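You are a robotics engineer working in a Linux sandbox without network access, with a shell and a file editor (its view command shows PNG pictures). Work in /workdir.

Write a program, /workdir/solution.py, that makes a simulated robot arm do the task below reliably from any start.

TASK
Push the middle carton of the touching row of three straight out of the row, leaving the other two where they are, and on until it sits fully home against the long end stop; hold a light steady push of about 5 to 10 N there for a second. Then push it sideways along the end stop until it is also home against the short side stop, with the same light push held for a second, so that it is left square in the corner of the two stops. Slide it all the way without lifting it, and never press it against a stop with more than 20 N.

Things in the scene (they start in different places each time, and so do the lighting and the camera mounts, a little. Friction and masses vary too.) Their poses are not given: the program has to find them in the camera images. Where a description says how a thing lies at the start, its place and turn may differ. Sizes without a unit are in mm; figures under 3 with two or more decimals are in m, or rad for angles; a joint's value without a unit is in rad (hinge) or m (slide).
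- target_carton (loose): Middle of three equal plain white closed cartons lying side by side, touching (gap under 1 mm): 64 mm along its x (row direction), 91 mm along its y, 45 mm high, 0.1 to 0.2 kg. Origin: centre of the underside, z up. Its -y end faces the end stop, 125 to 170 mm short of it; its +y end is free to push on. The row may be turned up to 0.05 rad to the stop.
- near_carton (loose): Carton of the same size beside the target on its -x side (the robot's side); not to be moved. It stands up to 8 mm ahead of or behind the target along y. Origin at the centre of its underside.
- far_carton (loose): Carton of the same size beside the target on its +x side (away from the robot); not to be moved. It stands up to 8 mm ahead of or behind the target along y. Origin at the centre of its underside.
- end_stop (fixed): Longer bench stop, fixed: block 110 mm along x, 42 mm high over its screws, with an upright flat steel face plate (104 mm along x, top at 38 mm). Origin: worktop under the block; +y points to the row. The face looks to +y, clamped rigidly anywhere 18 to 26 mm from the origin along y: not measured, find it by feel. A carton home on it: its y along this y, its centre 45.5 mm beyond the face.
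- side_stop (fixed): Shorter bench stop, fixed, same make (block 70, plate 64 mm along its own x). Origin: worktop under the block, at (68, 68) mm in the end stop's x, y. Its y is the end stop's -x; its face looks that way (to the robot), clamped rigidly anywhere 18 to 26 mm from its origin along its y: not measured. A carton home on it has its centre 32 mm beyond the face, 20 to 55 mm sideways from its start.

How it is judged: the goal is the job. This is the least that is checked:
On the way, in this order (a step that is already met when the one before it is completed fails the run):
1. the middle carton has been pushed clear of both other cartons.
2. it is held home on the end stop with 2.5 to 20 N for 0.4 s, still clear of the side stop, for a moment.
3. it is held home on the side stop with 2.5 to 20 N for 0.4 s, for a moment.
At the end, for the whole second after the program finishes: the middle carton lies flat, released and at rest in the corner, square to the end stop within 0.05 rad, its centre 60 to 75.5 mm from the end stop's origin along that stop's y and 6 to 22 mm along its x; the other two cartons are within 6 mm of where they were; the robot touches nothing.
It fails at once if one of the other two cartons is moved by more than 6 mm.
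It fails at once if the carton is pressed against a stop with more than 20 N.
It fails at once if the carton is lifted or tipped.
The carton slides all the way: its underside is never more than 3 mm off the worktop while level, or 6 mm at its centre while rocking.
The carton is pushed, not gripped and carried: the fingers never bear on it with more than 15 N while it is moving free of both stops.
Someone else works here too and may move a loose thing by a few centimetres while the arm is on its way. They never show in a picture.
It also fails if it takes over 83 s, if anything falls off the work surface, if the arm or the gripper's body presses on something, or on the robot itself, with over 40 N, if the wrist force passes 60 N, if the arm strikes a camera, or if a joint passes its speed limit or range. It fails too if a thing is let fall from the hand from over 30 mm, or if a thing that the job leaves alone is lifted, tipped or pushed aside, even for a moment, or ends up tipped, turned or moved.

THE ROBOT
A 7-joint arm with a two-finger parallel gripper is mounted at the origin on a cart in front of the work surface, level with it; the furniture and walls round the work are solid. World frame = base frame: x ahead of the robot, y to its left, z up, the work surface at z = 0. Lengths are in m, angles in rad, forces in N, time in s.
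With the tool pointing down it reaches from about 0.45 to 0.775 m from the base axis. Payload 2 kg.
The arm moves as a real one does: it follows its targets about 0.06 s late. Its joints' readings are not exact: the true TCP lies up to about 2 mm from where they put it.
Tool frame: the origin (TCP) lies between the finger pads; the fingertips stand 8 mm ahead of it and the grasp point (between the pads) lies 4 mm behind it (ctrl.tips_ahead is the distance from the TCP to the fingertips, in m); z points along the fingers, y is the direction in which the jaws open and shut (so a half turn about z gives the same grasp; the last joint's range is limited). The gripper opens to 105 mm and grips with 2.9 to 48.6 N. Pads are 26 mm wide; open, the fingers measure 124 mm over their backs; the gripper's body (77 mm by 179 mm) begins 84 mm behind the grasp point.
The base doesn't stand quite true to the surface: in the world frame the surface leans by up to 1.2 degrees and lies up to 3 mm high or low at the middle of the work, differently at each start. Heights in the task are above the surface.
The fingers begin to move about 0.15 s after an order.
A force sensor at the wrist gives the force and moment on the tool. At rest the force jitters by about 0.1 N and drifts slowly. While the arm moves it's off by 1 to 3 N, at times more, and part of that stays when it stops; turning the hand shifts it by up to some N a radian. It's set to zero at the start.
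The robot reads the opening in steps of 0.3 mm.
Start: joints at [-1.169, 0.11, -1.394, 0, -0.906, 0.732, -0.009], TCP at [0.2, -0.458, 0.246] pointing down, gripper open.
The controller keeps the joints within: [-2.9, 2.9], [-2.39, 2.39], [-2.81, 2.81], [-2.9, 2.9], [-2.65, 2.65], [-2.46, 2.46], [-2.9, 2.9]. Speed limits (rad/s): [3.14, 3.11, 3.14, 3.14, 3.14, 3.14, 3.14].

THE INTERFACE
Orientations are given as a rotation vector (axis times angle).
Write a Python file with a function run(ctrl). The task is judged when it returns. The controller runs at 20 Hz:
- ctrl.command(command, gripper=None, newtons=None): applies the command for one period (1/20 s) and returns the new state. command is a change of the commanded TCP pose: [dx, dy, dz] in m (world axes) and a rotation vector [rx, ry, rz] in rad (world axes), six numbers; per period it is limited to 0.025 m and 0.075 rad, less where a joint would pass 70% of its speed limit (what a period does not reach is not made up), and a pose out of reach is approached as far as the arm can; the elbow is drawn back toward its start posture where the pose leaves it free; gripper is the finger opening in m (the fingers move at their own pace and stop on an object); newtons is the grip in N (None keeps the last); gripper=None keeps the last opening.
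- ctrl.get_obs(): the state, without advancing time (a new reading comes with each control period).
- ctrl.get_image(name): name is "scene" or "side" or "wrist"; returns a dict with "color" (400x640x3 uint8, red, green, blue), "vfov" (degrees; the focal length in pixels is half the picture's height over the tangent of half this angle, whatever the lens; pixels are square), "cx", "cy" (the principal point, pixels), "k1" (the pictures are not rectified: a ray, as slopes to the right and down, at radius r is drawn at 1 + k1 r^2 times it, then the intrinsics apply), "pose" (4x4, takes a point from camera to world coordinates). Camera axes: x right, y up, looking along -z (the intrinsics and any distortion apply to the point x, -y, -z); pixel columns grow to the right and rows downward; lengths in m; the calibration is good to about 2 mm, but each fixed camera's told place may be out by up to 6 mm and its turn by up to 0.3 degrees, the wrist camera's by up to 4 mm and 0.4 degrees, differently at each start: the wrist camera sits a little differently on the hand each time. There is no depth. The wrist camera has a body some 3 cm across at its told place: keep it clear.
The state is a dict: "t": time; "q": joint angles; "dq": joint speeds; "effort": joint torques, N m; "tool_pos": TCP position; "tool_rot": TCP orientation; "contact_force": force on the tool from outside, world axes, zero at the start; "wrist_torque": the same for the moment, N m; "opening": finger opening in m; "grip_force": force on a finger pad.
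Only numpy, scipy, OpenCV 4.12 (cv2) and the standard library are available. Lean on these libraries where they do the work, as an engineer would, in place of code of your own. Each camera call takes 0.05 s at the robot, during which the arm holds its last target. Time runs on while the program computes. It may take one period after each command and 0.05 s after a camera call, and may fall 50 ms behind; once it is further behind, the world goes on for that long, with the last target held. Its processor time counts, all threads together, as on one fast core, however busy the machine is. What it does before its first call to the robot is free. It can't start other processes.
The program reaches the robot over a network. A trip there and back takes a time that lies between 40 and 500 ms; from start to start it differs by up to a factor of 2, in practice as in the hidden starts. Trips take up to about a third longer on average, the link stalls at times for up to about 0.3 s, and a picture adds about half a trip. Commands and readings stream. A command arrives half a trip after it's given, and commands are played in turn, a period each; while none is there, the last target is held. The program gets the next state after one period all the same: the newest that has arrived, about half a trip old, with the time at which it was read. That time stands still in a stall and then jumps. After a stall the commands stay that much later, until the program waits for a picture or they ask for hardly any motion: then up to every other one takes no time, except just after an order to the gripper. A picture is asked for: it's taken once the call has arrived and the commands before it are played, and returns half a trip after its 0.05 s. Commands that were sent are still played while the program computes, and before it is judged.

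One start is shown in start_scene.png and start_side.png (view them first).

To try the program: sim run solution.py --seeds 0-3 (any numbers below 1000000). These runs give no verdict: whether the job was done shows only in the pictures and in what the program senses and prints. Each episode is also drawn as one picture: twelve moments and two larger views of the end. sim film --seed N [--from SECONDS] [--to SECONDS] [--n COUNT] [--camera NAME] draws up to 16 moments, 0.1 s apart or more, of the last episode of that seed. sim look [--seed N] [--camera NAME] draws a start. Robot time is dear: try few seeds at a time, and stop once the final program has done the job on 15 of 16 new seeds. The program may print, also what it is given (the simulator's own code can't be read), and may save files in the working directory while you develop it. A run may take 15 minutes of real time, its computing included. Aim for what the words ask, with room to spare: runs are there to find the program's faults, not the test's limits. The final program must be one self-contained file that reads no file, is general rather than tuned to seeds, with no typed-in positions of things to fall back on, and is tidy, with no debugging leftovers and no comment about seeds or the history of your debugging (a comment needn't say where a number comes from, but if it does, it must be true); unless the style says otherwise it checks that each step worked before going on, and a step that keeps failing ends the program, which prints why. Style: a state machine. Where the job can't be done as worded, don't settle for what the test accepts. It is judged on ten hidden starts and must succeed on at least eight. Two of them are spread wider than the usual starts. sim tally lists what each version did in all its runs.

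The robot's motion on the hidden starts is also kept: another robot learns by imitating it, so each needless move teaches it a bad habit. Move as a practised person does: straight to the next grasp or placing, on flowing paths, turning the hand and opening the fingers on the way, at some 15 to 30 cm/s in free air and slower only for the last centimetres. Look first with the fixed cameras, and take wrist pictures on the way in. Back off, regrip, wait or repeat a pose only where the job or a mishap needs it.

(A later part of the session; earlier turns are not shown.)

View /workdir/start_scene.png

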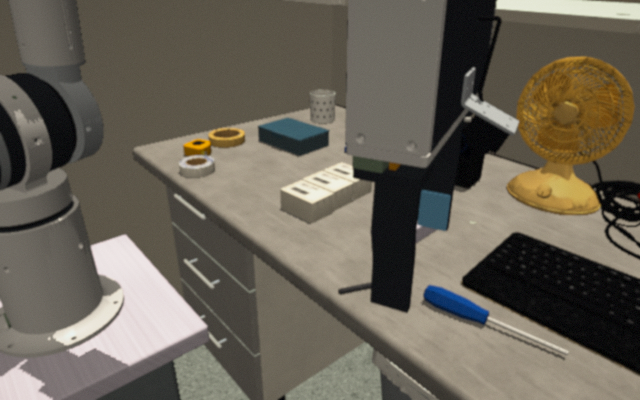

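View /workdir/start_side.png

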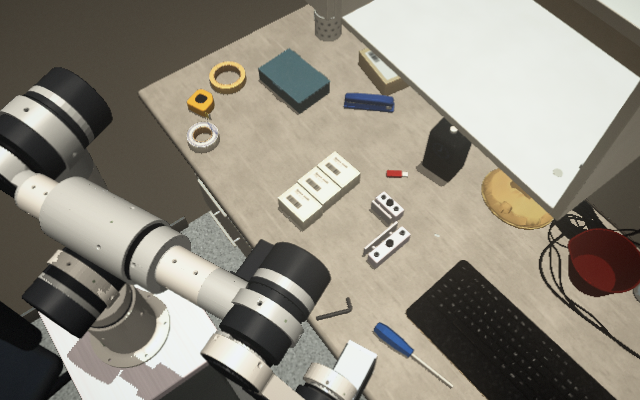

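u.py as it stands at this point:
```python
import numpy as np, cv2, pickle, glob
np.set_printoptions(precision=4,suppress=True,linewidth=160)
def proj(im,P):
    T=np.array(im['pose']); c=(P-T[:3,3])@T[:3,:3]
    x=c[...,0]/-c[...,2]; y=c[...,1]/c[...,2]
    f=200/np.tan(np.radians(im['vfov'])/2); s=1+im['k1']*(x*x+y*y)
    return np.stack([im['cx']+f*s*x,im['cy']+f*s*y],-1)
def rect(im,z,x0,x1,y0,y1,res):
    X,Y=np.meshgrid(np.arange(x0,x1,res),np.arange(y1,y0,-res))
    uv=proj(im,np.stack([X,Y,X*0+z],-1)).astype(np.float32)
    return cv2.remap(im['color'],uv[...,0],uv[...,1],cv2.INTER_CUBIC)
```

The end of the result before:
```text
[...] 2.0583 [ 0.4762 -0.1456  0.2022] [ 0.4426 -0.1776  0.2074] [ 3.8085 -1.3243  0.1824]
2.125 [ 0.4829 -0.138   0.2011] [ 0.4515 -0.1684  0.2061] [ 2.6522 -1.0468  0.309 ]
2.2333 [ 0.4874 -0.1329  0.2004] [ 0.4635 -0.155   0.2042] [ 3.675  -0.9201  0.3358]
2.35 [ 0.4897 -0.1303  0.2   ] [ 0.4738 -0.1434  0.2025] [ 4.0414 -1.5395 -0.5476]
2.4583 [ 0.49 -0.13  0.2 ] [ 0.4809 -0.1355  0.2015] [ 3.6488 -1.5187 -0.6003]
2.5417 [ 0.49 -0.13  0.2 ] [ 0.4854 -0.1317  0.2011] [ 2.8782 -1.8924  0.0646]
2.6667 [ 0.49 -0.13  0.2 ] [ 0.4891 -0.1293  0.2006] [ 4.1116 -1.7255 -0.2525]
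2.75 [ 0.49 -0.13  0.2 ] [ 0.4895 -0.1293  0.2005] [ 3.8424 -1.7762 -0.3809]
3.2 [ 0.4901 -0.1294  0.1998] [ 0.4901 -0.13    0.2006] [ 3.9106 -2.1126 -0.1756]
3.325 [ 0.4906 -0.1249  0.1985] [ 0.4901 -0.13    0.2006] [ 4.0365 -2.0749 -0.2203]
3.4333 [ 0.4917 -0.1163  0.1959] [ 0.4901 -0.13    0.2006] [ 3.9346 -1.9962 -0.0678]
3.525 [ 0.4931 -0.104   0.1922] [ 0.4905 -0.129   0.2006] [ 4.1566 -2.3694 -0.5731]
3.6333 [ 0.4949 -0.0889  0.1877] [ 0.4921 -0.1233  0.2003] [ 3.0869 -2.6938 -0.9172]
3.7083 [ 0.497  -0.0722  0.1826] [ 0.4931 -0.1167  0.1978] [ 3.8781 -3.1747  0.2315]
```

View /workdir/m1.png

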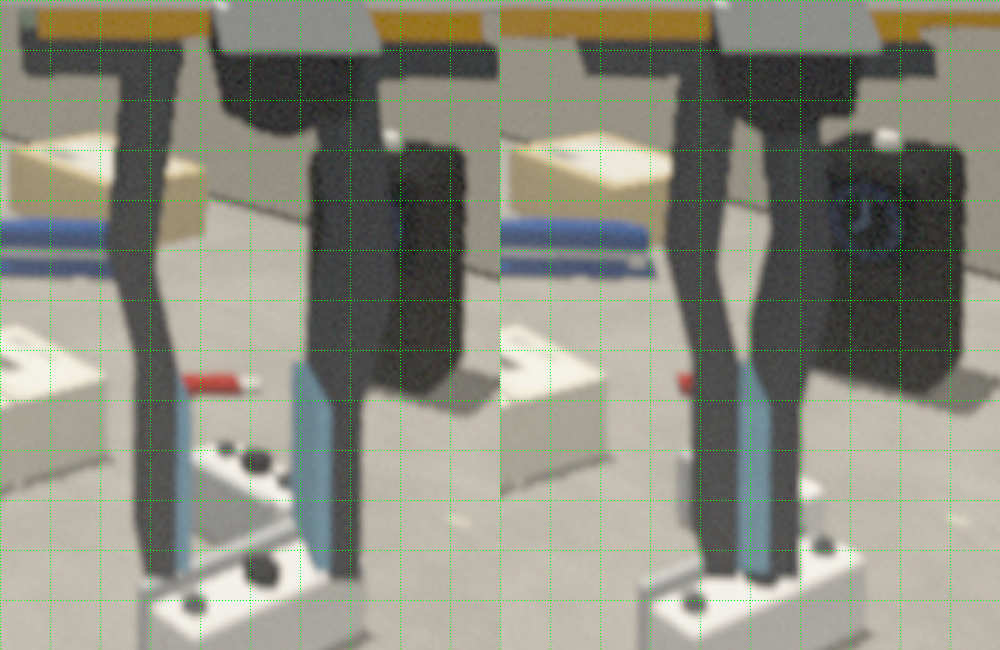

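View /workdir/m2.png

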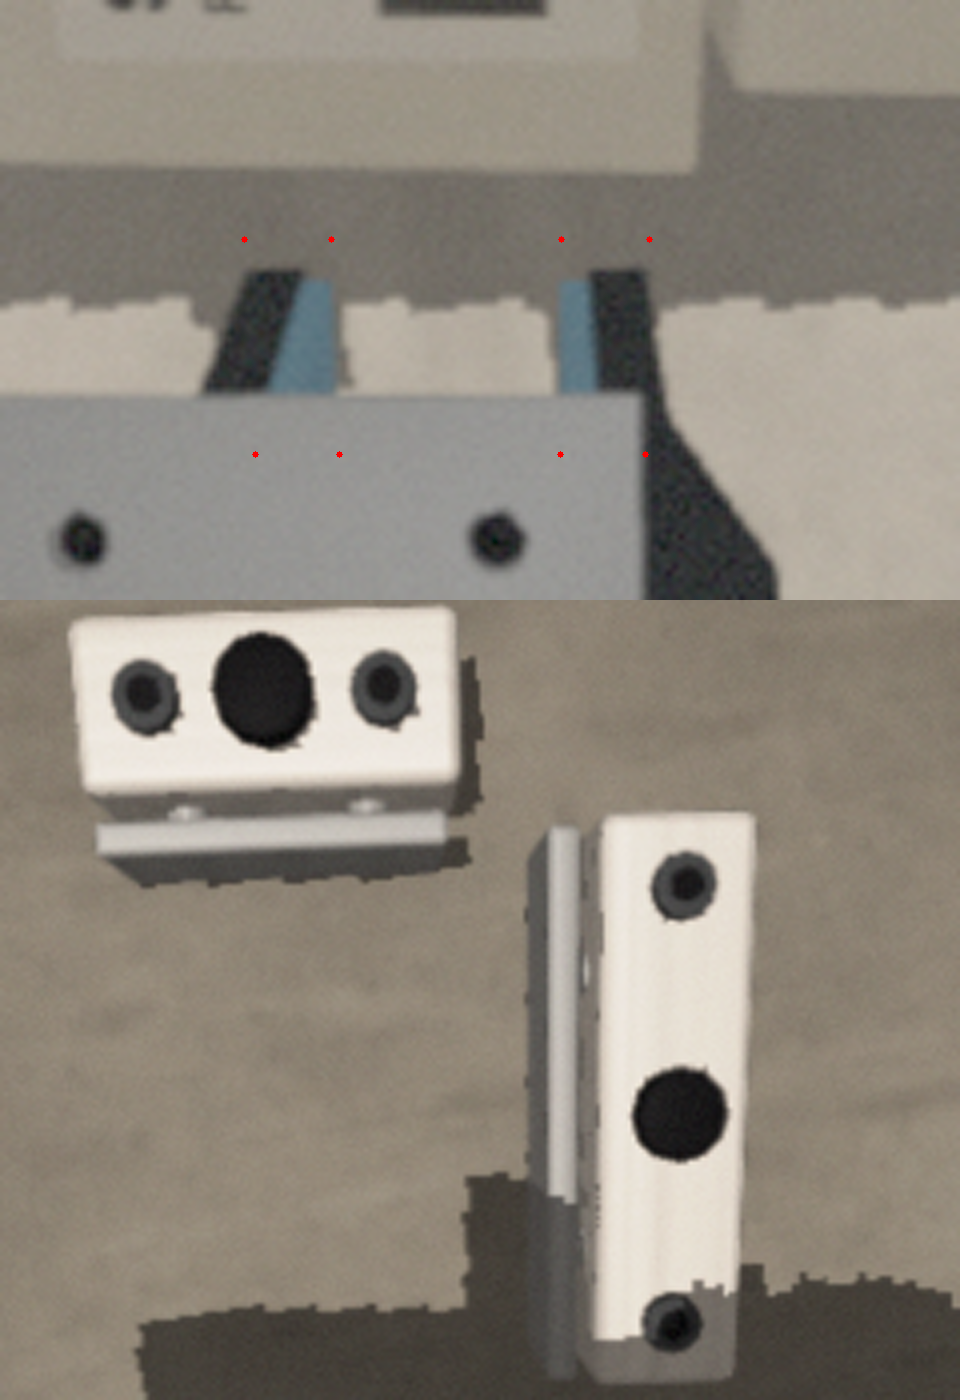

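```bash
cd /workdir; cat >> u.py <<'E'
def rect2(im,c,a,z,hx,hy,res):
    X,Y=np.meshgrid(np.arange(-hx,hx,res),np.arange(hy,-hy,-res))
    P=np.stack([c[0]+X*np.cos(a)-Y*np.sin(a),c[1]+X*np.sin(a)+Y*np.cos(a),X*0+z],-1)
    uv=proj(im,P).astype(np.float32)
    return cv2.remap(im['color'],uv[...,0],uv[...,1],cv2.INTER_CUBIC)
def grid(r,n):
    r=r.copy(); r[::n,::4]=(0,255,0); r[::4,::n]=(0,255,0); return r
E
python3 -c "
from u import *
L,I=pickle.load(open('d/p1.pkl','rb'))
A=[grid(rect2(I[k][1],(.506,.003),-.15,.045,.12,.06,.0002),50) for k in (5,8)]
cv2.imwrite('m1.png',np.vstack(A)[...,::-1])
A=[grid(rect2(I[k][1],(.52,-.2),-.15,.038,.1,.08,.00025),40) for k in (0,8)]
cv2.imwrite('m2.png',np.vstack(A)[...,::-1])
"
```

View /workdir/m1.png

View /workdir/m2.png

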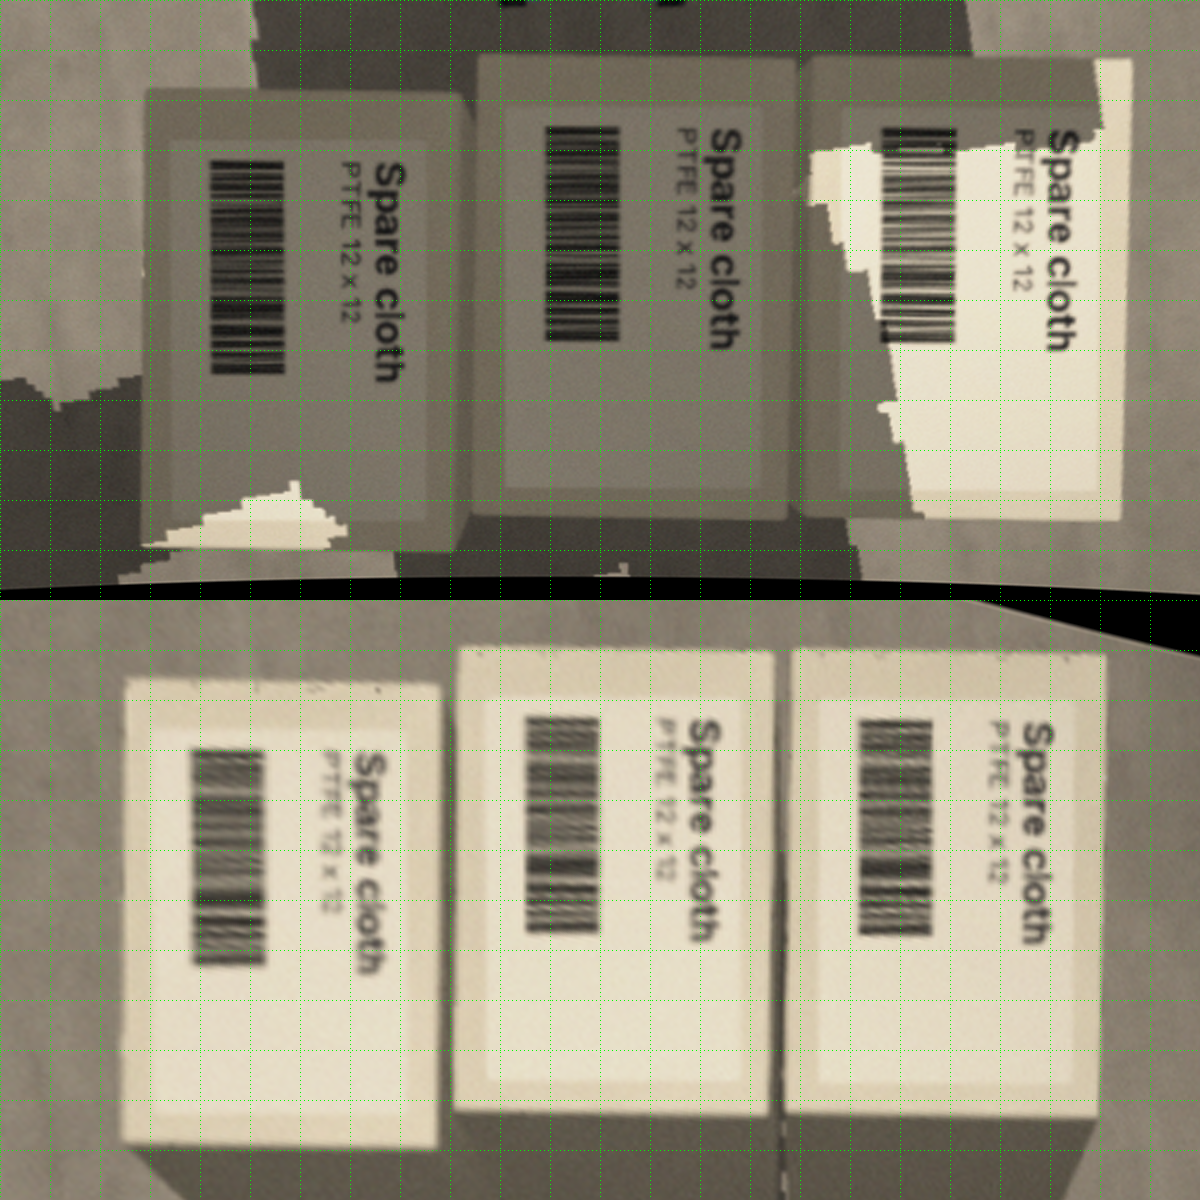

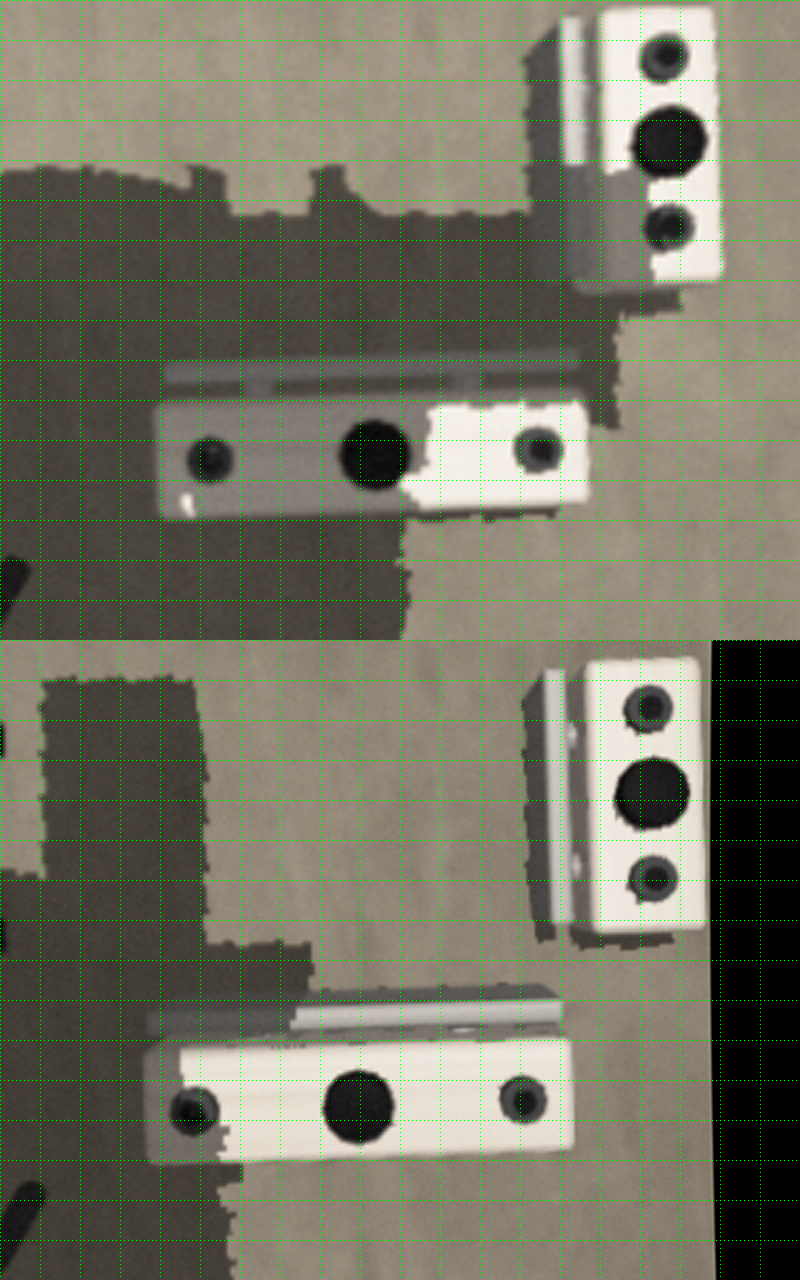

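```bash
cd /workdir; cat > p2.py <<'E'
import numpy as np, pickle, time
from scipy.spatial.transform import Rotation as R
np.set_printoptions(precision=4,suppress=True)
def run(ctrl):
    o=ctrl.get_obs(); S={'p':o['tool_pos'].copy(),'r':R.from_rotvec(o['tool_rot'])}; L=[];I=[]
    def down(a): return R.from_euler('z',a)*R.from_euler('x',-0.08)*R.from_matrix([[0,1,0],[1,0,0],[0,0,-1]])
    def cmd(p,r,g=None):
        o=ctrl.command(np.r_[p-S['p'],(r*S['r'].inv()).as_rotvec()],gripper=g); S['p']=p;S['r']=r;L.append((p,o));return o
    def go(p,a,T,g=None,w=8):
        p0,r0=S['p'],S['r']; d=(down(a)*r0.inv()).as_rotvec(); n=int(T*20)
        for i in range(1,n+1):
            s=(1-np.cos(np.pi*i/n))/2; o=cmd(p0+s*(np.array(p)-p0),R.from_rotvec(d*s)*r0,g if i==1 else None)
        for i in range(w): o=cmd(S['p'],S['r'])
        print(len(L),o['t'],o['tool_pos']-S['p'],o['contact_force'],o['q'],o['opening']); return o
    def snap(*ns):
        for n in ns: I.append((n,ctrl.get_image(n),ctrl.get_obs()))
    E=lambda a:np.array([-np.sin(a),np.cos(a),0]); X=lambda a:E(a-np.pi/2); Z=np.array([0,0,1.])
    a=-0.161; c=np.array([.506,.003,0])+.0066*X(-.15)+.0026*E(-.15)
    b=-.12; k=np.array([.52,-.2,0])-.00625*X(-.15)-.03375*E(-.15)+.008*E(b)
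    def feel(d,f0):
        o=ctrl.get_obs()
        for i in range(300):
            o=cmd(S['p']+d*.00012,S['r'])
            if -(o['contact_force']-f0)@d>6:break
        print('touch',len(L),(S['p']-k)@X(b),(S['p']-k)@E(b))
        for i in range(25): cmd(S['p'],S['r'])
        snap('wrist','side')
    go([.5,-.05,.18],a,2.5,0.024,0); snap('wrist')
    go(c+E(a)*.075+Z*.07,a,1.,w=0); snap('wrist')
    f0=go(c+E(a)*.075+Z*.022,a,.8)['contact_force']
    p=c-E(a)*.05+Z*.022
    go(p,a,2.5)
    p=p-E(b)*((p-k)@E(b)-.026-.091-.012-.003)
    go(p,b,1.5); snap('wrist')
    feel(-E(b),f0)
    go(S['p']+E(b)*.004,b,.4)
    go(S['p']+Z*.05,b,.6,w=0)
    x=(p-k)@X(b)
    p=k+E(b)*.066+X(b)*(x-.032-.012-.015)
    go(p+Z*.07,b+np.pi/2,1.5,w=0); snap('wrist')
    f0=go(p+Z*.022,b+np.pi/2,.8)['contact_force']
    go(k+E(b)*.065+X(b)*(.068-.026-.064-.012-.003)+Z*.022,b+np.pi/2,1.5)
    feel(X(b),f0)
    go(S['p']-X(b)*.01,b+np.pi/2,.4)
    go(S['p']+Z*.05,b+np.pi/2,.6); snap('wrist')
    pickle.dump((L,I),open('d/p2.pkl','wb'))
E
sim run p2.py --seeds 0; python3 -c "
from u import *
L,I=pickle.load(open('d/p2.pkl','rb'))
A=[i[1]['color'][...,::-1] for i in I if i[0]=='wrist']+[I[0][1]['color']*0]
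cv2.imwrite('m1.png',np.vstack([np.hstack(A[i:i+2]) for i in range(0,8,2)]))
for i,(p,o) in enumerate(L):
  if i>90 and i%2==0: print(i,'%.2f'%o['t'],(p*1000).round(2),(o['tool_pos']*1000).round(2),o['contact_force'].round(1))
"
```

View /workdir/m1.png

```text
seed 0: ran (33.27 s)
  peaks (forces smoothed over 0.04 s; joint_speed as a share of its limit): {'wrist_N': 13.08, 'joint_speed': 0.58}
  printed:
    50 2.375 [-0.0151 -0.014   0.0028] [ 3.0973 -2.0691 -0.6391] [-0.079   0.1119 -1.5406 -0.0742 -0.8701  0.6253  1.635 ] 0.023940999999999997
    70 3.7667 [-0.0036 -0.0229  0.0208] [ 4.3757 -2.5957 -0.0363] [ 0.158   0.2944 -1.5515 -0.0813 -0.7715  0.5503  1.91  ] 0.023940999999999997
    94 5.3167 [-0.0003  0.0004  0.0001] [ 3.9923 -2.1945 -0.8922] [ 0.1976  0.3973 -1.5919 -0.0814 -0.7087  0.4743  1.9609] 0.023940999999999997
    152 8.2167 [-0.0001 -0.0003  0.0006] [ 4.1209 -1.5861 -0.9119] [-0.0342  0.3262 -1.6834 -0.0887 -0.7171  0.427   1.7349] 0.023940999999999997
    190 10.1 [ 0.     -0.0003  0.0006] [ 3.5657 -1.5832 -0.8622] [-0.1242  0.3188 -1.6934 -0.0899 -0.7128  0.4179  1.6052] 0.023940999999999997
    touch 303 -0.026315770322172544 0.11843999999999996
    344 18.8583 [-0.0005 -0.0029  0.0005] [4.7681 5.7696 1.5682] [-0.1497  0.3187 -1.694  -0.088  -0.7104  0.4179  1.5835] 0.023940999999999997
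    356 19.4667 [-0.     -0.0012 -0.0207] [ 3.3216  7.8726 -1.0438] [-0.149   0.2781 -1.6703 -0.0819 -0.7352  0.4567  1.5795] 0.023940999999999997
    386 20.9417 [0.0085 0.0033 0.0035] [-7.6699 -3.1332 -0.7047] [-0.3244  0.0711 -1.8491 -0.0043 -0.7645  0.373  -0.0274] 0.023940999999999997
    410 22.5333 [-0.0004 -0.0001  0.0003] [-7.2027 -2.101  -0.4743] [-0.3552  0.1333 -1.915   0.0186 -0.7117  0.3032 -0.2054] 0.023940999999999997
    448 24.3917 [0.0003 0.0003 0.0006] [-7.6852 -1.8562 -0.5702] [-0.3333  0.2473 -1.784   0.0182 -0.6828  0.3473 -0.1823] 0.023940999999999997
    touch 514 -0.02908000000000066 0.06499999999999911
    555 30.4833 [0.0021 0.0008 0.0008] [-7.1391 -2.3271 -0.5388] [-0.3304  0.2445 -1.7868  0.0157 -0.6843  0.3437 -0.1826] 0.023940999999999997
    575 31.4667 [ 0.0007 -0.0004  0.0017] [-7.4863 -2.1285 -0.3511] [-0.3342  0.171  -1.7413  0.0157 -0.7387  0.4081 -0.1816] 0.023940999999999997
seed 0 drawn, picture: /workdir/pics/film_3_0.png
1 run
92 5.27 [524.94  78.61  22.  ] [524.63  79.3   22.1 ] [ 4.1 -2.5 -0.4]
94 5.35 [524.92  78.49  22.  ] [524.69  78.89  22.1 ] [ 4.  -1.9 -0.3]
96 5.46 [524.76  77.52  22.  ] [524.72  78.64  22.1 ] [ 3.8 -2.3 -0.5]
98 5.57 [524.45  75.6   22.  ] [524.73  78.57  22.09] [ 3.9 -2.2 -0.5]
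100 5.67 [523.98  72.74  22.  ] [525.12  78.21  22.09] [ 4.3 -2.  -0.2]
102 5.78 [523.38  69.01  22.  ] [524.99  76.64  21.65] [ 4.2 -2.4 -0.3]
104 5.87 [522.64  64.46  22.  ] [524.03  74.47  20.59] [ 4.2 -2.5 -0.6]
106 5.97 [521.78  59.15  22.  ] [523.65  71.58  20.71] [ 4.3 -2.3 -0.2]
108 6.08 [520.81  53.18  22.  ] [523.58  67.67  21.59] [ 4.  -1.3 -0.3]
110 6.17 [519.74  46.64  22.  ] [523.32  63.34  22.17] [ 3.5 -2.2 -0.1]
112 6.28 [518.61  39.63  22.  ] [522.    57.37  22.39] [ 3.3 -1.5 -1. ]
114 6.37 [517.41  32.26  22.  ] [520.81  51.89  22.42] [ 3.6 -1.9 -1.2]
116 6.43 [516.17  24.65  22.  ] [520.11  47.3   22.47] [ 3.4 -1.6 -1.5]
118 6.58 [514.92  16.92  22.  ] [518.36  36.99  22.55] [ 3.3 -1.9 -1.1]
120 6.67 [513.66   9.19  22.  ] [517.21  30.03  22.58] [ 5.2 -1.8 -1.2]
122 6.77 [512.43   1.58  22.  ] [515.94  22.29  22.6 ] [ 4.  -1.9 -1.5]
124 6.88 [511.23  -5.79  22.  ] [514.55  13.86  22.6 ] [ 4.5 -1.8 -0.1]
126 6.97 [510.09 -12.8   22.  ] [513.29   6.13  22.61] [ 4.2 -1.6 -0.6]
128 7.08 [509.03 -19.34  22.  ] [512.05  -1.42  22.6 ] [ 4.  -1.6 -0.4]
130 7.17 [508.06 -25.31  22.  ] [510.87  -8.69  22.6 ] [ 3.6 -1.1 -0.6]
132 7.25 [507.2  -30.61  22.  ] [510.02 -13.88  22.6 ] [ 3.8 -1.2 -1.8]
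134 7.38 [506.46 -35.17  22.  ] [508.72 -21.9   22.6 ] [ 4.5 -1.5 -1.1]
136 7.44 [505.85 -38.9   22.  ] [508.08 -25.8   22.59] [ 3.6 -0.8 -1.4]
138 7.57 [505.39 -41.75  22.  ] [507.02 -32.29  22.59] [ 4.3 -1.3 -1.5]
140 7.66 [505.08 -43.68  22.  ] [506.37 -36.29  22.59] [ 3.8 -1.8 -1.2]
142 7.77 [504.92 -44.65  22.  ] [505.73 -40.11  22.58] [ 3.9 -1.4 -1. ]
144 7.85 [504.9  -44.77  22.  ] [505.36 -42.34  22.59] [ 4.4 -1.6 -0.8]
146 7.97 [504.9  -44.77  22.  ] [504.97 -44.46  22.58] [ 3.8 -1.8 -1.2]
148 8.07 [504.9  -44.77  22.  ] [504.85 -45.08  22.58] [ 4.2 -1.4 -1.1]
150 8.18 [504.9  -44.77  22.  ] [504.84 -45.09  22.58] [ 4.2 -1.5 -1. ]
152 8.27 [504.88 -44.89  22.  ] [504.84 -45.09  22.58] [ 4.1 -1.4 -1. ]
154 8.36 [504.76 -45.88  22.  ] [504.84 -45.09  22.58] [ 4.2 -1.6 -1. ]
156 8.47 [504.53 -47.82  22.  ] [504.84 -45.09  22.58] [ 4.1 -1.5 -0.9]
158 8.57 [504.19 -50.62  22.  ] [504.84 -45.14  22.58] [ 4.1 -1.2 -1.2]
160 8.65 [503.77 -54.15  22.  ] [504.74 -45.94  22.56] [ 4.3 -2.2 -1.2]
162 8.78 [503.27 -58.27  22.  ] [503.89 -48.67  22.55] [ 5.1 -1.5 -1.1]
164 8.86 [502.73 -62.8   22.  ] [503.67 -51.26  22.54] [ 3.6 -1.5 -1.9]
166 8.97 [502.15 -67.53  22.  ] [503.04 -55.64  22.52] [ 3.9 -2.3 -0.4]
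168 9.03 [501.58 -72.26  22.  ] [502.68 -58.09  22.49] [ 3.9 -2.2  0.1]
170 9.16 [501.04 -76.79  22.  ] [501.84 -64.18  22.53] [ 4.3 -1.4 -0.8]
172 9.28 [500.54 -80.91  22.  ] [501.   -69.68  22.51] [ 4.  -1.5 -0.6]
174 9.37 [500.11 -84.45  22.  ] [500.91 -73.96  22.54] [ 4.  -1.4 -1.1]
176 9.45 [499.78 -87.24  22.  ] [500.68 -77.66  22.56] [ 3.9 -1.4 -0.5]
178 9.57 [499.54 -89.18  22.  ] [500.26 -82.32  22.58] [ 4.1 -1.9 -0.9]
180 9.65 [499.42 -90.17  22.  ] [500.02 -84.75  22.58] [ 4.2 -2.2 -0.9]
182 9.77 [499.41 -90.29  22.  ] [499.78 -87.3   22.58] [ 3.6 -1.2 -1. ]
184 9.88 [499.41 -90.29  22.  ] [499.56 -89.48  22.58] [ 3.6 -1.3 -0.9]
186 9.94 [499.41 -90.29  22.  ] [499.48 -90.29  22.59] [ 3.7 -1.3 -1.2]
188 10.07 [499.41 -90.29  22.  ] [499.45 -90.64  22.59] [ 3.5 -1.5 -0.8]
190 10.53 [499.4  -90.41  22.  ] [499.49 -90.64  22.59] [ 3.5 -1.5 -0.8]
192 10.62 [499.37 -90.65  22.  ] [499.5  -90.65  22.59] [ 3.4 -1.6 -0.7]
194 10.71 [499.34 -90.89  22.  ] [499.5  -90.64  22.59] [ 3.4 -1.6 -0.8]
196 10.82 [499.31 -91.13  22.  ] [499.51 -90.65  22.6 ] [ 3.5 -1.7 -0.8]
198 10.93 [499.28 -91.37  22.  ] [499.5  -90.64  22.59] [ 3.5 -1.6 -0.8]
200 11.01 [499.25 -91.6   22.  ] [499.5  -90.75  22.6 ] [ 3.7 -1.5 -0.9]
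202 11.12 [499.22 -91.84  22.  ] [499.4  -91.32  22.6 ] [ 3.6 -1.6 -1. ]
204 11.22 [499.19 -92.08  22.  ] [499.6  -91.72  22.63] [ 3.7 -1.4 -1.1]
206 11.33 [499.17 -92.32  22.  ] [499.55 -92.01  22.63] [ 3.4 -1.5 -1.2]
208 11.43 [499.14 -92.56  22.  ] [499.52 -92.24  22.64] [ 3.7 -1.3 -1.3]
210 11.53 [499.11 -92.8   22.  ] [499.48 -92.43  22.63] [ 3.5 -1.5 -1. ]
212 11.62 [499.08 -93.03  22.  ] [499.44 -92.62  22.63] [ 3.5 -1.4 -1.1]
214 11.70 [499.05 -93.27  22.  ] [499.41 -92.82  22.63] [ 3.7 -1.5 -1.1]
216 11.83 [499.02 -93.51  22.  ] [499.35 -93.14  22.64] [ 3.7 -1.4 -1.1]
218 11.93 [498.99 -93.75  22.  ] [499.31 -93.35  22.63] [ 3.9 -1.5 -1. ]
220 12.02 [498.96 -93.99  22.  ] [499.27 -93.57  22.63] [ 4.  -1.5 -1.3]
222 12.13 [498.94 -94.23  22.  ] [499.21 -93.85  22.63] [ 3.9 -1.4 -1.3]
224 12.22 [498.91 -94.46  22.  ] [499.18 -94.07  22.63] [ 3.8 -1.2 -1. ]
226 12.32 [498.88 -94.7   22.  ] [499.13 -94.3   22.63] [ 3.8 -1.1 -1.1]
228 12.41 [498.85 -94.94  22.  ] [499.09 -94.5   22.63] [ 3.6 -1.1 -1.1]
230 12.53 [498.82 -95.18  22.  ] [499.04 -94.78  22.63] [ 3.8 -1.1 -1.1]
232 12.62 [498.79 -95.42  22.  ] [499.   -94.99  22.63] [ 3.9 -1.2 -0.9]
234 12.73 [498.76 -95.65  22.  ] [499.02 -95.22  22.48] [ 3.8 -0.6  0.5]
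236 12.82 [498.73 -95.89  22.  ] [498.99 -95.4   22.49] [ 4.  -0.5  0.5]
238 12.93 [498.71 -96.13  22.  ] [498.95 -95.66  22.49] [ 4.  -0.6  0.4]
240 13.01 [498.68 -96.37  22.  ] [498.9  -95.93  22.49] [ 4.2 -1.   0.5]
242 13.11 [498.65 -96.61  22.  ] [498.85 -96.18  22.49] [ 4.2 -0.6  0.3]
244 13.23 [498.62 -96.85  22.  ] [498.79 -96.47  22.49] [ 4.1 -0.7  0.3]
246 13.32 [498.59 -97.08  22.  ] [498.75 -96.67  22.49] [ 4.1 -1.1  0.3]
248 13.42 [498.56 -97.32  22.  ] [498.7  -96.91  22.48] [ 3.9 -0.7  0.3]
250 13.53 [498.53 -97.56  22.  ] [498.65 -97.17  22.48] [ 3.8 -0.8  0.3]
252 13.62 [498.5 -97.8  22. ] [498.61 -97.4   22.49] [ 3.7 -0.9  0.1]
254 13.73 [498.48 -98.04  22.  ] [498.55 -97.66  22.48] [ 3.9 -0.8  0.3]
256 13.83 [498.45 -98.28  22.  ] [498.51 -97.9   22.48] [ 3.7 -1.   0.1]
258 13.91 [498.42 -98.51  22.  ] [498.43 -98.46  22.52] [ 3.6 -1.2 -0.2]
260 14.03 [498.39 -98.75  22.  ] [498.36 -98.79  22.51] [ 3.6 -0.9 -0.4]
262 14.10 [498.36 -98.99  22.  ] [498.33 -98.93  22.51] [ 3.6 -0.9 -0.2]
264 14.22 [498.33 -99.23  22.  ] [498.28 -99.2   22.52] [ 3.8 -1.1 -0.5]
266 14.32 [498.3  -99.47  22.  ] [498.24 -99.45  22.52] [ 3.8 -1.  -0.6]
268 14.43 [498.27 -99.71  22.  ] [498.19 -99.68  22.52] [ 3.8 -1.2 -0.7]
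270 14.53 [498.25 -99.94  22.  ] [498.15 -99.92  22.52] [ 3.8 -1.1 -0.4]
272 14.63 [ 498.22 -100.18   22.  ] [ 498.09 -100.17   22.51] [ 3.8 -1.4 -0.8]
274 14.72 [ 498.19 -100.42   22.  ] [ 498.05 -100.37   22.52] [ 3.8 -1.4 -0.6]
276 14.81 [ 498.16 -100.66   22.  ] [ 498.   -100.58   22.51] [ 4.  -1.  -0.6]
278 14.93 [ 498.13 -100.9    22.  ] [ 497.94 -100.88   22.51] [ 3.9 -1.3 -0.8]
280 15.03 [ 498.1  -101.13   22.  ] [ 497.9  -101.09   22.51] [ 3.7 -1.3 -0.8]
282 15.11 [ 498.07 -101.37   22.  ] [ 497.87 -101.28   22.52] [ 3.8 -1.1 -0.7]
284 15.21 [ 498.05 -101.61   22.  ] [ 497.81 -101.53   22.52] [ 3.7 -1.4 -0.7]
286 15.32 [ 498.02 -101.85   22.  ] [ 497.75 -101.8    22.52] [ 3.7 -1.3 -0.9]
288 15.43 [ 497.99 -102.09   22.  ] [ 497.7  -102.03   22.51] [ 4.  -1.4 -0.7]
290 15.53 [ 497.96 -102.33   22.  ] [ 497.86 -102.32   22.53] [ 3.5 -1.6 -1. ]
292 15.59 [ 497.93 -102.56   22.  ] [ 497.85 -102.43   22.53] [ 3.5 -0.7 -1. ]
294 15.72 [ 497.9 -102.8   22. ] [ 497.8  -102.53   22.52] [ 3.5  1.1 -1.1]
296 15.82 [ 497.87 -103.04   22.  ] [ 497.77 -102.56   22.51] [ 3.3  1.3 -0.8]
298 15.92 [ 497.84 -103.28   22.  ] [ 497.77 -102.59   22.5 ] [ 3.5  2.2 -0.5]
300 16.03 [ 497.82 -103.52   22.  ] [ 497.74 -102.64   22.48] [3.8 3.3 0.3]
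302 16.13 [ 497.79 -103.76   22.  ] [ 497.73 -102.67   22.47] [3.8 4.2 0.7]
304 16.23 [ 497.79 -103.76   22.  ] [ 497.72 -102.69   22.47] [4.  4.9 1. ]
306 16.32 [ 497.79 -103.76   22.  ] [ 497.72 -102.71   22.47] [4.  5.3 1.5]
308 16.40 [ 497.79 -103.76   22.  ] [ 497.71 -102.73   22.46] [3.9 5.5 1.7]
310 16.50 [ 497.79 -103.76   22.  ] [ 497.71 -102.73   22.46] [4.1 5.6 1.7]
312 16.62 [ 497.79 -103.76   22.  ] [ 497.71 -102.72   22.46] [4.1 5.6 1.8]
314 16.73 [ 497.79 -103.76   22.  ] [ 497.71 -102.72   22.46] [4.1 5.7 1.9]
316 16.82 [ 497.79 -103.76   22.  ] [ 497.7  -102.73   22.46] [4.1 5.5 1.8]
318 16.91 [ 497.79 -103.76   22.  ] [ 497.71 -102.72   22.46] [4.2 5.6 1.8]
320 17.01 [ 497.79 -103.76   22.  ] [ 497.71 -102.72   22.46] [4.1 5.6 1.8]
322 17.12 [ 497.79 -103.76   22.  ] [ 497.71 -102.72   22.46] [4.1 5.5 1.8]
324 17.23 [ 497.79 -103.76   22.  ] [ 497.71 -102.73   22.46] [4.1 5.5 1.8]
326 17.32 [ 497.79 -103.76   22.  ] [ 497.72 -102.72   22.46] [4.  5.6 1.6]
328 18.11 [ 497.8 -103.6   22. ] [ 497.71 -102.72   22.46] [4.1 5.6 1.7]
330 18.21 [ 497.93 -102.53   22.  ] [ 497.71 -102.73   22.46] [3.9 5.7 1.7]
332 18.28 [ 498.12 -101.01   22.  ] [ 497.71 -102.72   22.45] [4.2 5.6 1.6]
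334 18.38 [498.25 -99.94  22.  ] [ 497.71 -102.72   22.46] [4.  5.7 1.8]
336 18.51 [498.27 -99.78  22.  ] [ 497.72 -102.72   22.46] [4.2 5.7 1.7]
338 18.59 [498.27 -99.78  22.  ] [ 497.73 -102.72   22.46] [4.4 5.6 1.9]
340 18.70 [498.27 -99.78  22.  ] [ 497.75 -102.72   22.46] [4.8 5.6 1.5]
342 18.82 [498.27 -99.78  22.  ] [ 497.75 -102.73   22.46] [4.7 5.8 1.5]
344 18.91 [498.27 -99.78  22.85] [ 497.75 -102.73   22.46] [4.8 5.6 1.5]
346 19.02 [498.27 -99.78  29.32] [ 497.75 -102.73   22.47] [4.7 5.5 1.5]
348 19.12 [498.27 -99.78  40.53] [ 497.75 -102.73   22.47] [4.8 5.7 1.6]
350 19.22 [498.27 -99.78  53.47] [ 497.59 -102.54   23.75] [ 5.1  6.1 -3.1]
352 19.32 [498.27 -99.78  64.68] [ 497.81 -101.51   31.54] [ 5.6  9.9 -3.9]
354 19.42 [498.27 -99.78  71.15] [ 498.1  -100.83   44.37] [ 5.  10.8 -2.1]
356 19.52 [498.09 -99.92  71.99] [ 498.47 -101.4    57.75] [3.7 2.  0.2]
358 19.61 [ 496.67 -100.98   71.95] [ 499.44 -101.89   67.11] [ 4.3 -1.2 -0.7]
360 19.72 [ 493.89 -103.07   71.87] [ 499.04 -101.86   71.77] [ 3.4 -1.8  0. ]
362 19.82 [ 489.87 -106.07   71.74] [ 498.68 -101.56   72.56] [ 3.2 -2.1 -0.6]
364 19.92 [ 484.8  -109.88   71.59] [ 498.44 -101.92   74.46] [ 3.4 -2.3 -0.1]
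366 19.98 [ 478.89 -114.31   71.41] [ 497.16 -101.8    74.72] [ 3.6 -1.7 -0.6]
368 20.11 [ 472.39 -119.18   71.21] [ 491.9  -104.93   74.55] [ 3.6 -2.1 -0.8]
370 20.20 [ 465.6  -124.27   71.  ] [ 486.81 -109.62   74.54] [ 1.1 -0.9  0.1]
372 20.32 [ 458.81 -129.36   70.79] [ 479.47 -116.11   74.53] [ 1.   0.6 -1.1]
374 20.41 [ 452.31 -134.23   70.59] [ 473.46 -120.66   74.41] [-1.   0.9 -0.6]
376 20.52 [ 446.4  -138.66   70.41] [ 466.35 -126.38   74.29] [-3.7 -0.5 -0.2]
378 20.61 [ 441.32 -142.47   70.26] [ 460.22 -131.15   74.15] [-2.   0.1 -1.6]
380 20.72 [ 437.31 -145.48   70.13] [ 453.12 -136.43   73.92] [-5.1 -1.6 -2.6]
382 20.82 [ 434.53 -147.56   70.05] [ 447.33 -140.87   73.74] [-6.5 -1.4 -1.4]
384 20.91 [ 433.11 -148.62   70.01] [ 442.84 -144.33   73.58] [-6.3 -2.2 -1.7]
386 21.38 [ 432.93 -148.76   69.54] [ 434.26 -149.08   71.73] [-7.5 -2.  -0.6]
388 21.47 [ 432.93 -148.76   65.96] [ 433.73 -149.     71.22] [-7.4 -2.4 -0.6]
390 21.58 [ 432.93 -148.76   59.33] [ 433.34 -149.07   70.77] [-7.4 -2.  -0.8]
392 21.65 [ 432.93 -148.76   50.68] [ 433.12 -149.07   70.24] [-7.2 -1.7 -0.5]
394 21.74 [ 432.93 -148.76   41.32] [ 432.47 -148.87   68.08] [-7.4 -1.9 -0.2]
396 21.88 [ 432.93 -148.76   32.67] [ 433.2  -149.14   58.1 ] [-7.1 -2.8  0.1]
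398 21.98 [ 432.93 -148.76   26.04] [ 432.45 -148.85   48.71] [-8.  -2.3  0.1]
400 22.07 [ 432.93 -148.76   22.46] [ 432.79 -148.97   39.97] [-6.8 -2.5  0.5]
402 22.15 [ 432.93 -148.76   22.  ] [ 432.46 -148.84   32.38] [-7.3 -2.1 -1.4]
404 22.15 [ 432.93 -148.76   22.  ] [ 432.46 -148.84   32.38] [-7.3 -2.1 -1.4]
406 22.36 [ 432.93 -148.76   22.  ] [ 432.24 -148.75   22.3 ] [-7.5 -1.8 -0.9]
408 22.48 [ 432.93 -148.76   22.  ] [ 432.4  -148.81   22.27] [-7.4 -2.3 -0.4]
410 22.58 [ 433.06 -148.77   22.  ] [ 432.76 -148.95   22.34] [-7.3 -2.2 -0.4]
412 22.64 [ 434.1  -148.92   22.  ] [ 432.87 -148.99   22.35] [-7.4 -2.4 -0.5]
414 22.76 [ 436.14 -149.21   22.  ] [ 433.02 -149.05   22.38] [-7.5 -2.2 -0.4]
416 22.87 [ 439.08 -149.63   22.  ] [ 433.18 -149.11   22.41] [-6.9 -1.9 -0.5]
418 22.95 [ 442.8  -150.15   22.  ] [ 433.35 -149.18   22.15] [-7.6 -2.  -0.4]
420 23.06 [ 447.13 -150.77   22.  ] [ 433.93 -149.4    20.76] [-8.3 -2.6 -0.1]
422 23.18 [ 451.88 -151.44   22.  ] [ 438.71 -151.16   21.44] [-8.3 -1.9 -1.1]
424 23.27 [ 456.86 -152.14   22.  ] [ 442.44 -152.42   21.95] [-7.8 -2.5 -0.3]
426 23.38 [ 461.83 -152.85   22.  ] [ 447.57 -152.7    22.19] [-8.  -1.9 -0.5]
428 23.47 [ 466.59 -153.52   22.  ] [ 451.93 -152.48   22.16] [-8.3 -3.1 -0.5]
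430 23.58 [ 470.92 -154.14   22.  ] [ 458.43 -152.73   22.28] [-6.9 -2.  -0.9]
432 23.67 [ 474.64 -154.66   22.  ] [ 462.76 -153.     22.35] [-9.3 -1.9 -1.3]
434 23.77 [ 477.58 -155.08   22.  ] [ 467.63 -153.45   22.43] [-8.  -1.4 -0.3]
436 23.88 [ 479.61 -155.37   22.  ] [ 472.62 -154.01   22.49] [-7.6 -2.3 -1.1]
438 23.96 [ 480.65 -155.51   22.  ] [ 475.33 -154.33   22.51] [-6.9 -2.3 -1.1]
440 24.05 [ 480.78 -155.53   22.  ] [ 477.81 -154.64   22.53] [-8.  -1.7 -1.3]
442 24.06 [ 480.78 -155.53   22.  ] [ 477.99 -154.67   22.53] [-7.9 -2.  -1.6]
444 24.06 [ 480.78 -155.53   22.  ] [ 477.99 -154.67   22.53] [-7.9 -2.  -1.6]
446 24.36 [ 480.78 -155.53   22.  ] [ 481.12 -155.08   22.59] [-7.6 -2.3 -0.9]
448 24.48 [ 480.9  -155.55   22.  ] [ 480.99 -155.57   22.6 ] [-7.6 -2.4 -0.5]
450 24.57 [ 481.14 -155.58   22.  ] [ 480.95 -155.66   22.6 ] [-7.4 -2.3 -0.5]
452 24.68 [ 481.38 -155.6    22.  ] [ 480.94 -155.72   22.61] [-7.3 -2.2 -0.4]
454 24.78 [ 481.62 -155.63   22.  ] [ 480.99 -155.78   22.65] [-7.9 -2.2 -0.7]
456 24.88 [ 481.85 -155.66   22.  ] [ 481.42 -155.96   22.85] [-7.8 -2.  -0.7]
458 24.98 [ 482.09 -155.69   22.  ] [ 481.65 -156.05   22.73] [-8.4 -2.1  0.3]
460 25.08 [ 482.33 -155.72   22.  ] [ 481.84 -156.12   22.71] [-8.1 -1.9 -0.2]
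462 25.18 [ 482.57 -155.75   22.  ] [ 481.88 -156.14   22.68] [-8.7 -1.9  0.8]
464 25.26 [ 482.81 -155.78   22.  ] [ 482.1  -156.01   22.67] [-8.3 -2.9  0.2]
466 25.38 [ 483.05 -155.81   22.  ] [ 482.49 -155.83   22.63] [-8.5 -2.5  0.2]
468 25.46 [ 483.28 -155.83   22.  ] [ 482.68 -155.85   22.62] [-8.7 -2.2  0.5]
470 25.57 [ 483.52 -155.86   22.  ] [ 482.96 -155.91   22.61] [-8.4 -2.2  0.7]
472 25.68 [ 483.76 -155.89   22.  ] [ 483.21 -155.97   22.6 ] [-8.6 -2.1  0.7]
474 25.77 [ 484.   -155.92   22.  ] [ 483.44 -156.03   22.59] [-8.4 -2.   1. ]
476 25.78 [ 484.24 -155.95   22.  ] [ 483.49 -156.04   22.59] [-8.4 -1.9  0.8]
478 25.96 [ 484.47 -155.98   22.  ] [ 483.64 -156.05   22.57] [-8.7 -2.3  1. ]
480 26.07 [ 484.71 -156.01   22.  ] [ 483.85 -156.07   22.57] [-8.4 -2.2  0.9]
482 26.17 [ 484.95 -156.04   22.  ] [ 483.92 -156.08   22.57] [-8.4 -2.2  0.8]
484 26.27 [ 485.19 -156.06   22.  ] [ 484.19 -156.12   22.58] [-8.6 -2.2  0.7]
486 26.38 [ 485.43 -156.09   22.  ] [ 484.52 -156.16   22.57] [-8.7 -2.5  0.6]
488 26.48 [ 485.67 -156.12   22.  ] [ 484.77 -156.19   22.57] [-8.6 -2.4  0.7]
490 26.57 [ 485.9  -156.15   22.  ] [ 484.8  -156.28   22.55] [-8. -2.  0.]
492 26.67 [ 486.14 -156.18   22.  ] [ 484.96 -156.36   22.51] [-8.4 -1.9  0.5]
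494 26.77 [ 486.38 -156.21   22.  ] [ 485.24 -156.42   22.53] [-8.4 -2.4  0.1]
496 26.86 [ 486.62 -156.24   22.  ] [ 485.55 -156.49   22.55] [-8.6 -2.2 -0.1]
498 26.92 [ 486.86 -156.27   22.  ] [ 485.81 -156.55   22.56] [-8.2 -2.1 -0.3]
500 26.92 [ 487.1  -156.29   22.  ] [ 485.81 -156.55   22.56] [-8.2 -2.1 -0.3]
502 27.14 [ 487.33 -156.32   22.  ] [ 486.4  -156.64   22.56] [-8.4 -2.4 -0.5]
504 27.27 [ 487.57 -156.35   22.  ] [ 486.44 -156.62   22.54] [-8.8 -2.5  0.1]
506 27.38 [ 487.81 -156.38   22.  ] [ 486.51 -156.62   22.52] [-9.9 -2.5  0.9]
508 27.46 [ 488.05 -156.41   22.  ] [ 486.55 -156.61   22.5 ] [-10.6  -2.7   1.5]
510 27.58 [ 488.29 -156.44   22.  ] [ 486.63 -156.62   22.48] [-12.1  -2.7   3. ]
512 27.68 [ 488.53 -156.47   22.  ] [ 486.67 -156.61   22.46] [-13.3  -2.9   3.7]
514 27.77 [ 488.64 -156.48   22.  ] [ 486.7  -156.62   22.46] [-13.8  -2.8   4.5]
516 27.88 [ 488.64 -156.48   22.  ] [ 486.73 -156.62   22.45] [-14.7  -3.1   5.3]
518 27.95 [ 488.64 -156.48   22.  ] [ 486.75 -156.62   22.44] [-15.2  -3.2   5.9]
520 28.07 [ 488.64 -156.48   22.  ] [ 486.78 -156.62   22.43] [-16.1  -3.2   7. ]
522 28.18 [ 488.64 -156.48   22.  ] [ 486.79 -156.62   22.43] [-16.6  -3.2   7.2]
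524 28.28 [ 488.64 -156.48   22.  ] [ 486.8  -156.62   22.43] [-16.7  -3.1   7.3]
526 28.37 [ 488.64 -156.48   22.  ] [ 486.8  -156.62   22.43] [-16.7  -3.1   7.2]
528 28.42 [ 488.64 -156.48   22.  ] [ 486.79 -156.62   22.43] [-16.7  -3.    7.3]
530 28.42 [ 488.64 -156.48   22.  ] [ 486.79 -156.62   22.43] [-16.7  -3.    7.3]
532 28.67 [ 488.64 -156.48   22.  ] [ 486.79 -156.62   22.43] [-16.5  -3.1   7. ]
534 28.77 [ 488.64 -156.48   22.  ] [ 486.8  -156.62   22.43] [-16.6  -3.    7.1]
536 28.88 [ 488.64 -156.48   22.  ] [ 486.79 -156.62   22.43] [-16.5  -3.2   7.2]
538 28.94 [ 488.64 -156.48   22.  ] [ 486.79 -156.62   22.43] [-16.5  -3.1   7.2]
540 29.79 [ 487.19 -156.31   22.  ] [ 486.8  -156.62   22.43] [-16.7  -3.1   7. ]
542 29.89 [ 483.68 -155.88   22.  ] [ 486.8  -156.62   22.43] [-16.5  -3.1   7.2]
544 29.98 [ 480.17 -155.46   22.  ] [ 486.79 -156.61   22.43] [-16.6  -3.    7.2]
546 30.07 [ 478.72 -155.28   22.  ] [ 486.77 -156.61   22.46] [-15.   -3.6   5.7]
548 30.15 [ 478.72 -155.28   22.  ] [ 486.55 -156.49   22.46] [-9.4 -3.4  0.9]
550 30.15 [ 478.72 -155.28   22.  ] [ 486.55 -156.49   22.46] [-9.4 -3.4  0.9]
552 30.36 [ 478.72 -155.28   22.  ] [ 481.84 -154.85   22.75] [-7.3 -2.5 -1. ]
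554 30.48 [ 478.72 -155.28   22.  ] [ 480.84 -154.5    22.84] [-7.1 -2.3 -0.5]
556 30.60 [ 478.72 -155.28   25.35] [ 480.17 -154.34   22.68] [-7.1 -2.5 -0.4]
558 30.70 [ 478.72 -155.28   34.5 ] [ 479.58 -154.88   22.63] [-7.5 -2.1 -0.5]
560 30.79 [ 478.72 -155.28   47.  ] [ 479.1  -155.29   23.08] [-7.4 -1.9 -0.5]
562 30.90 [ 478.72 -155.28   59.5 ] [ 476.86 -154.87   27.18] [-7.5 -2.5 -1.3]
564 31.00 [ 478.72 -155.28   68.65] [ 475.24 -154.37   37.87] [-8.1 -1.6 -0.3]
566 31.09 [ 478.72 -155.28   72.  ] [ 477.72 -155.2    51.09] [-6.9 -2.9 -0.1]
568 31.19 [ 478.72 -155.28   72.  ] [ 478.89 -155.54   63.95] [-7.6 -2.   0.2]
570 31.30 [ 478.72 -155.28   72.  ] [ 479.66 -155.75   72.49] [-7.2 -1.5 -0.2]
572 31.39 [ 478.72 -155.28   72.  ] [ 479.52 -155.7    73.7 ] [-7.8 -2.2 -0.7]
574 31.47 [ 478.72 -155.28   72.  ] [ 479.39 -155.65   73.71] [-7.5 -2.1 -0.4]
```

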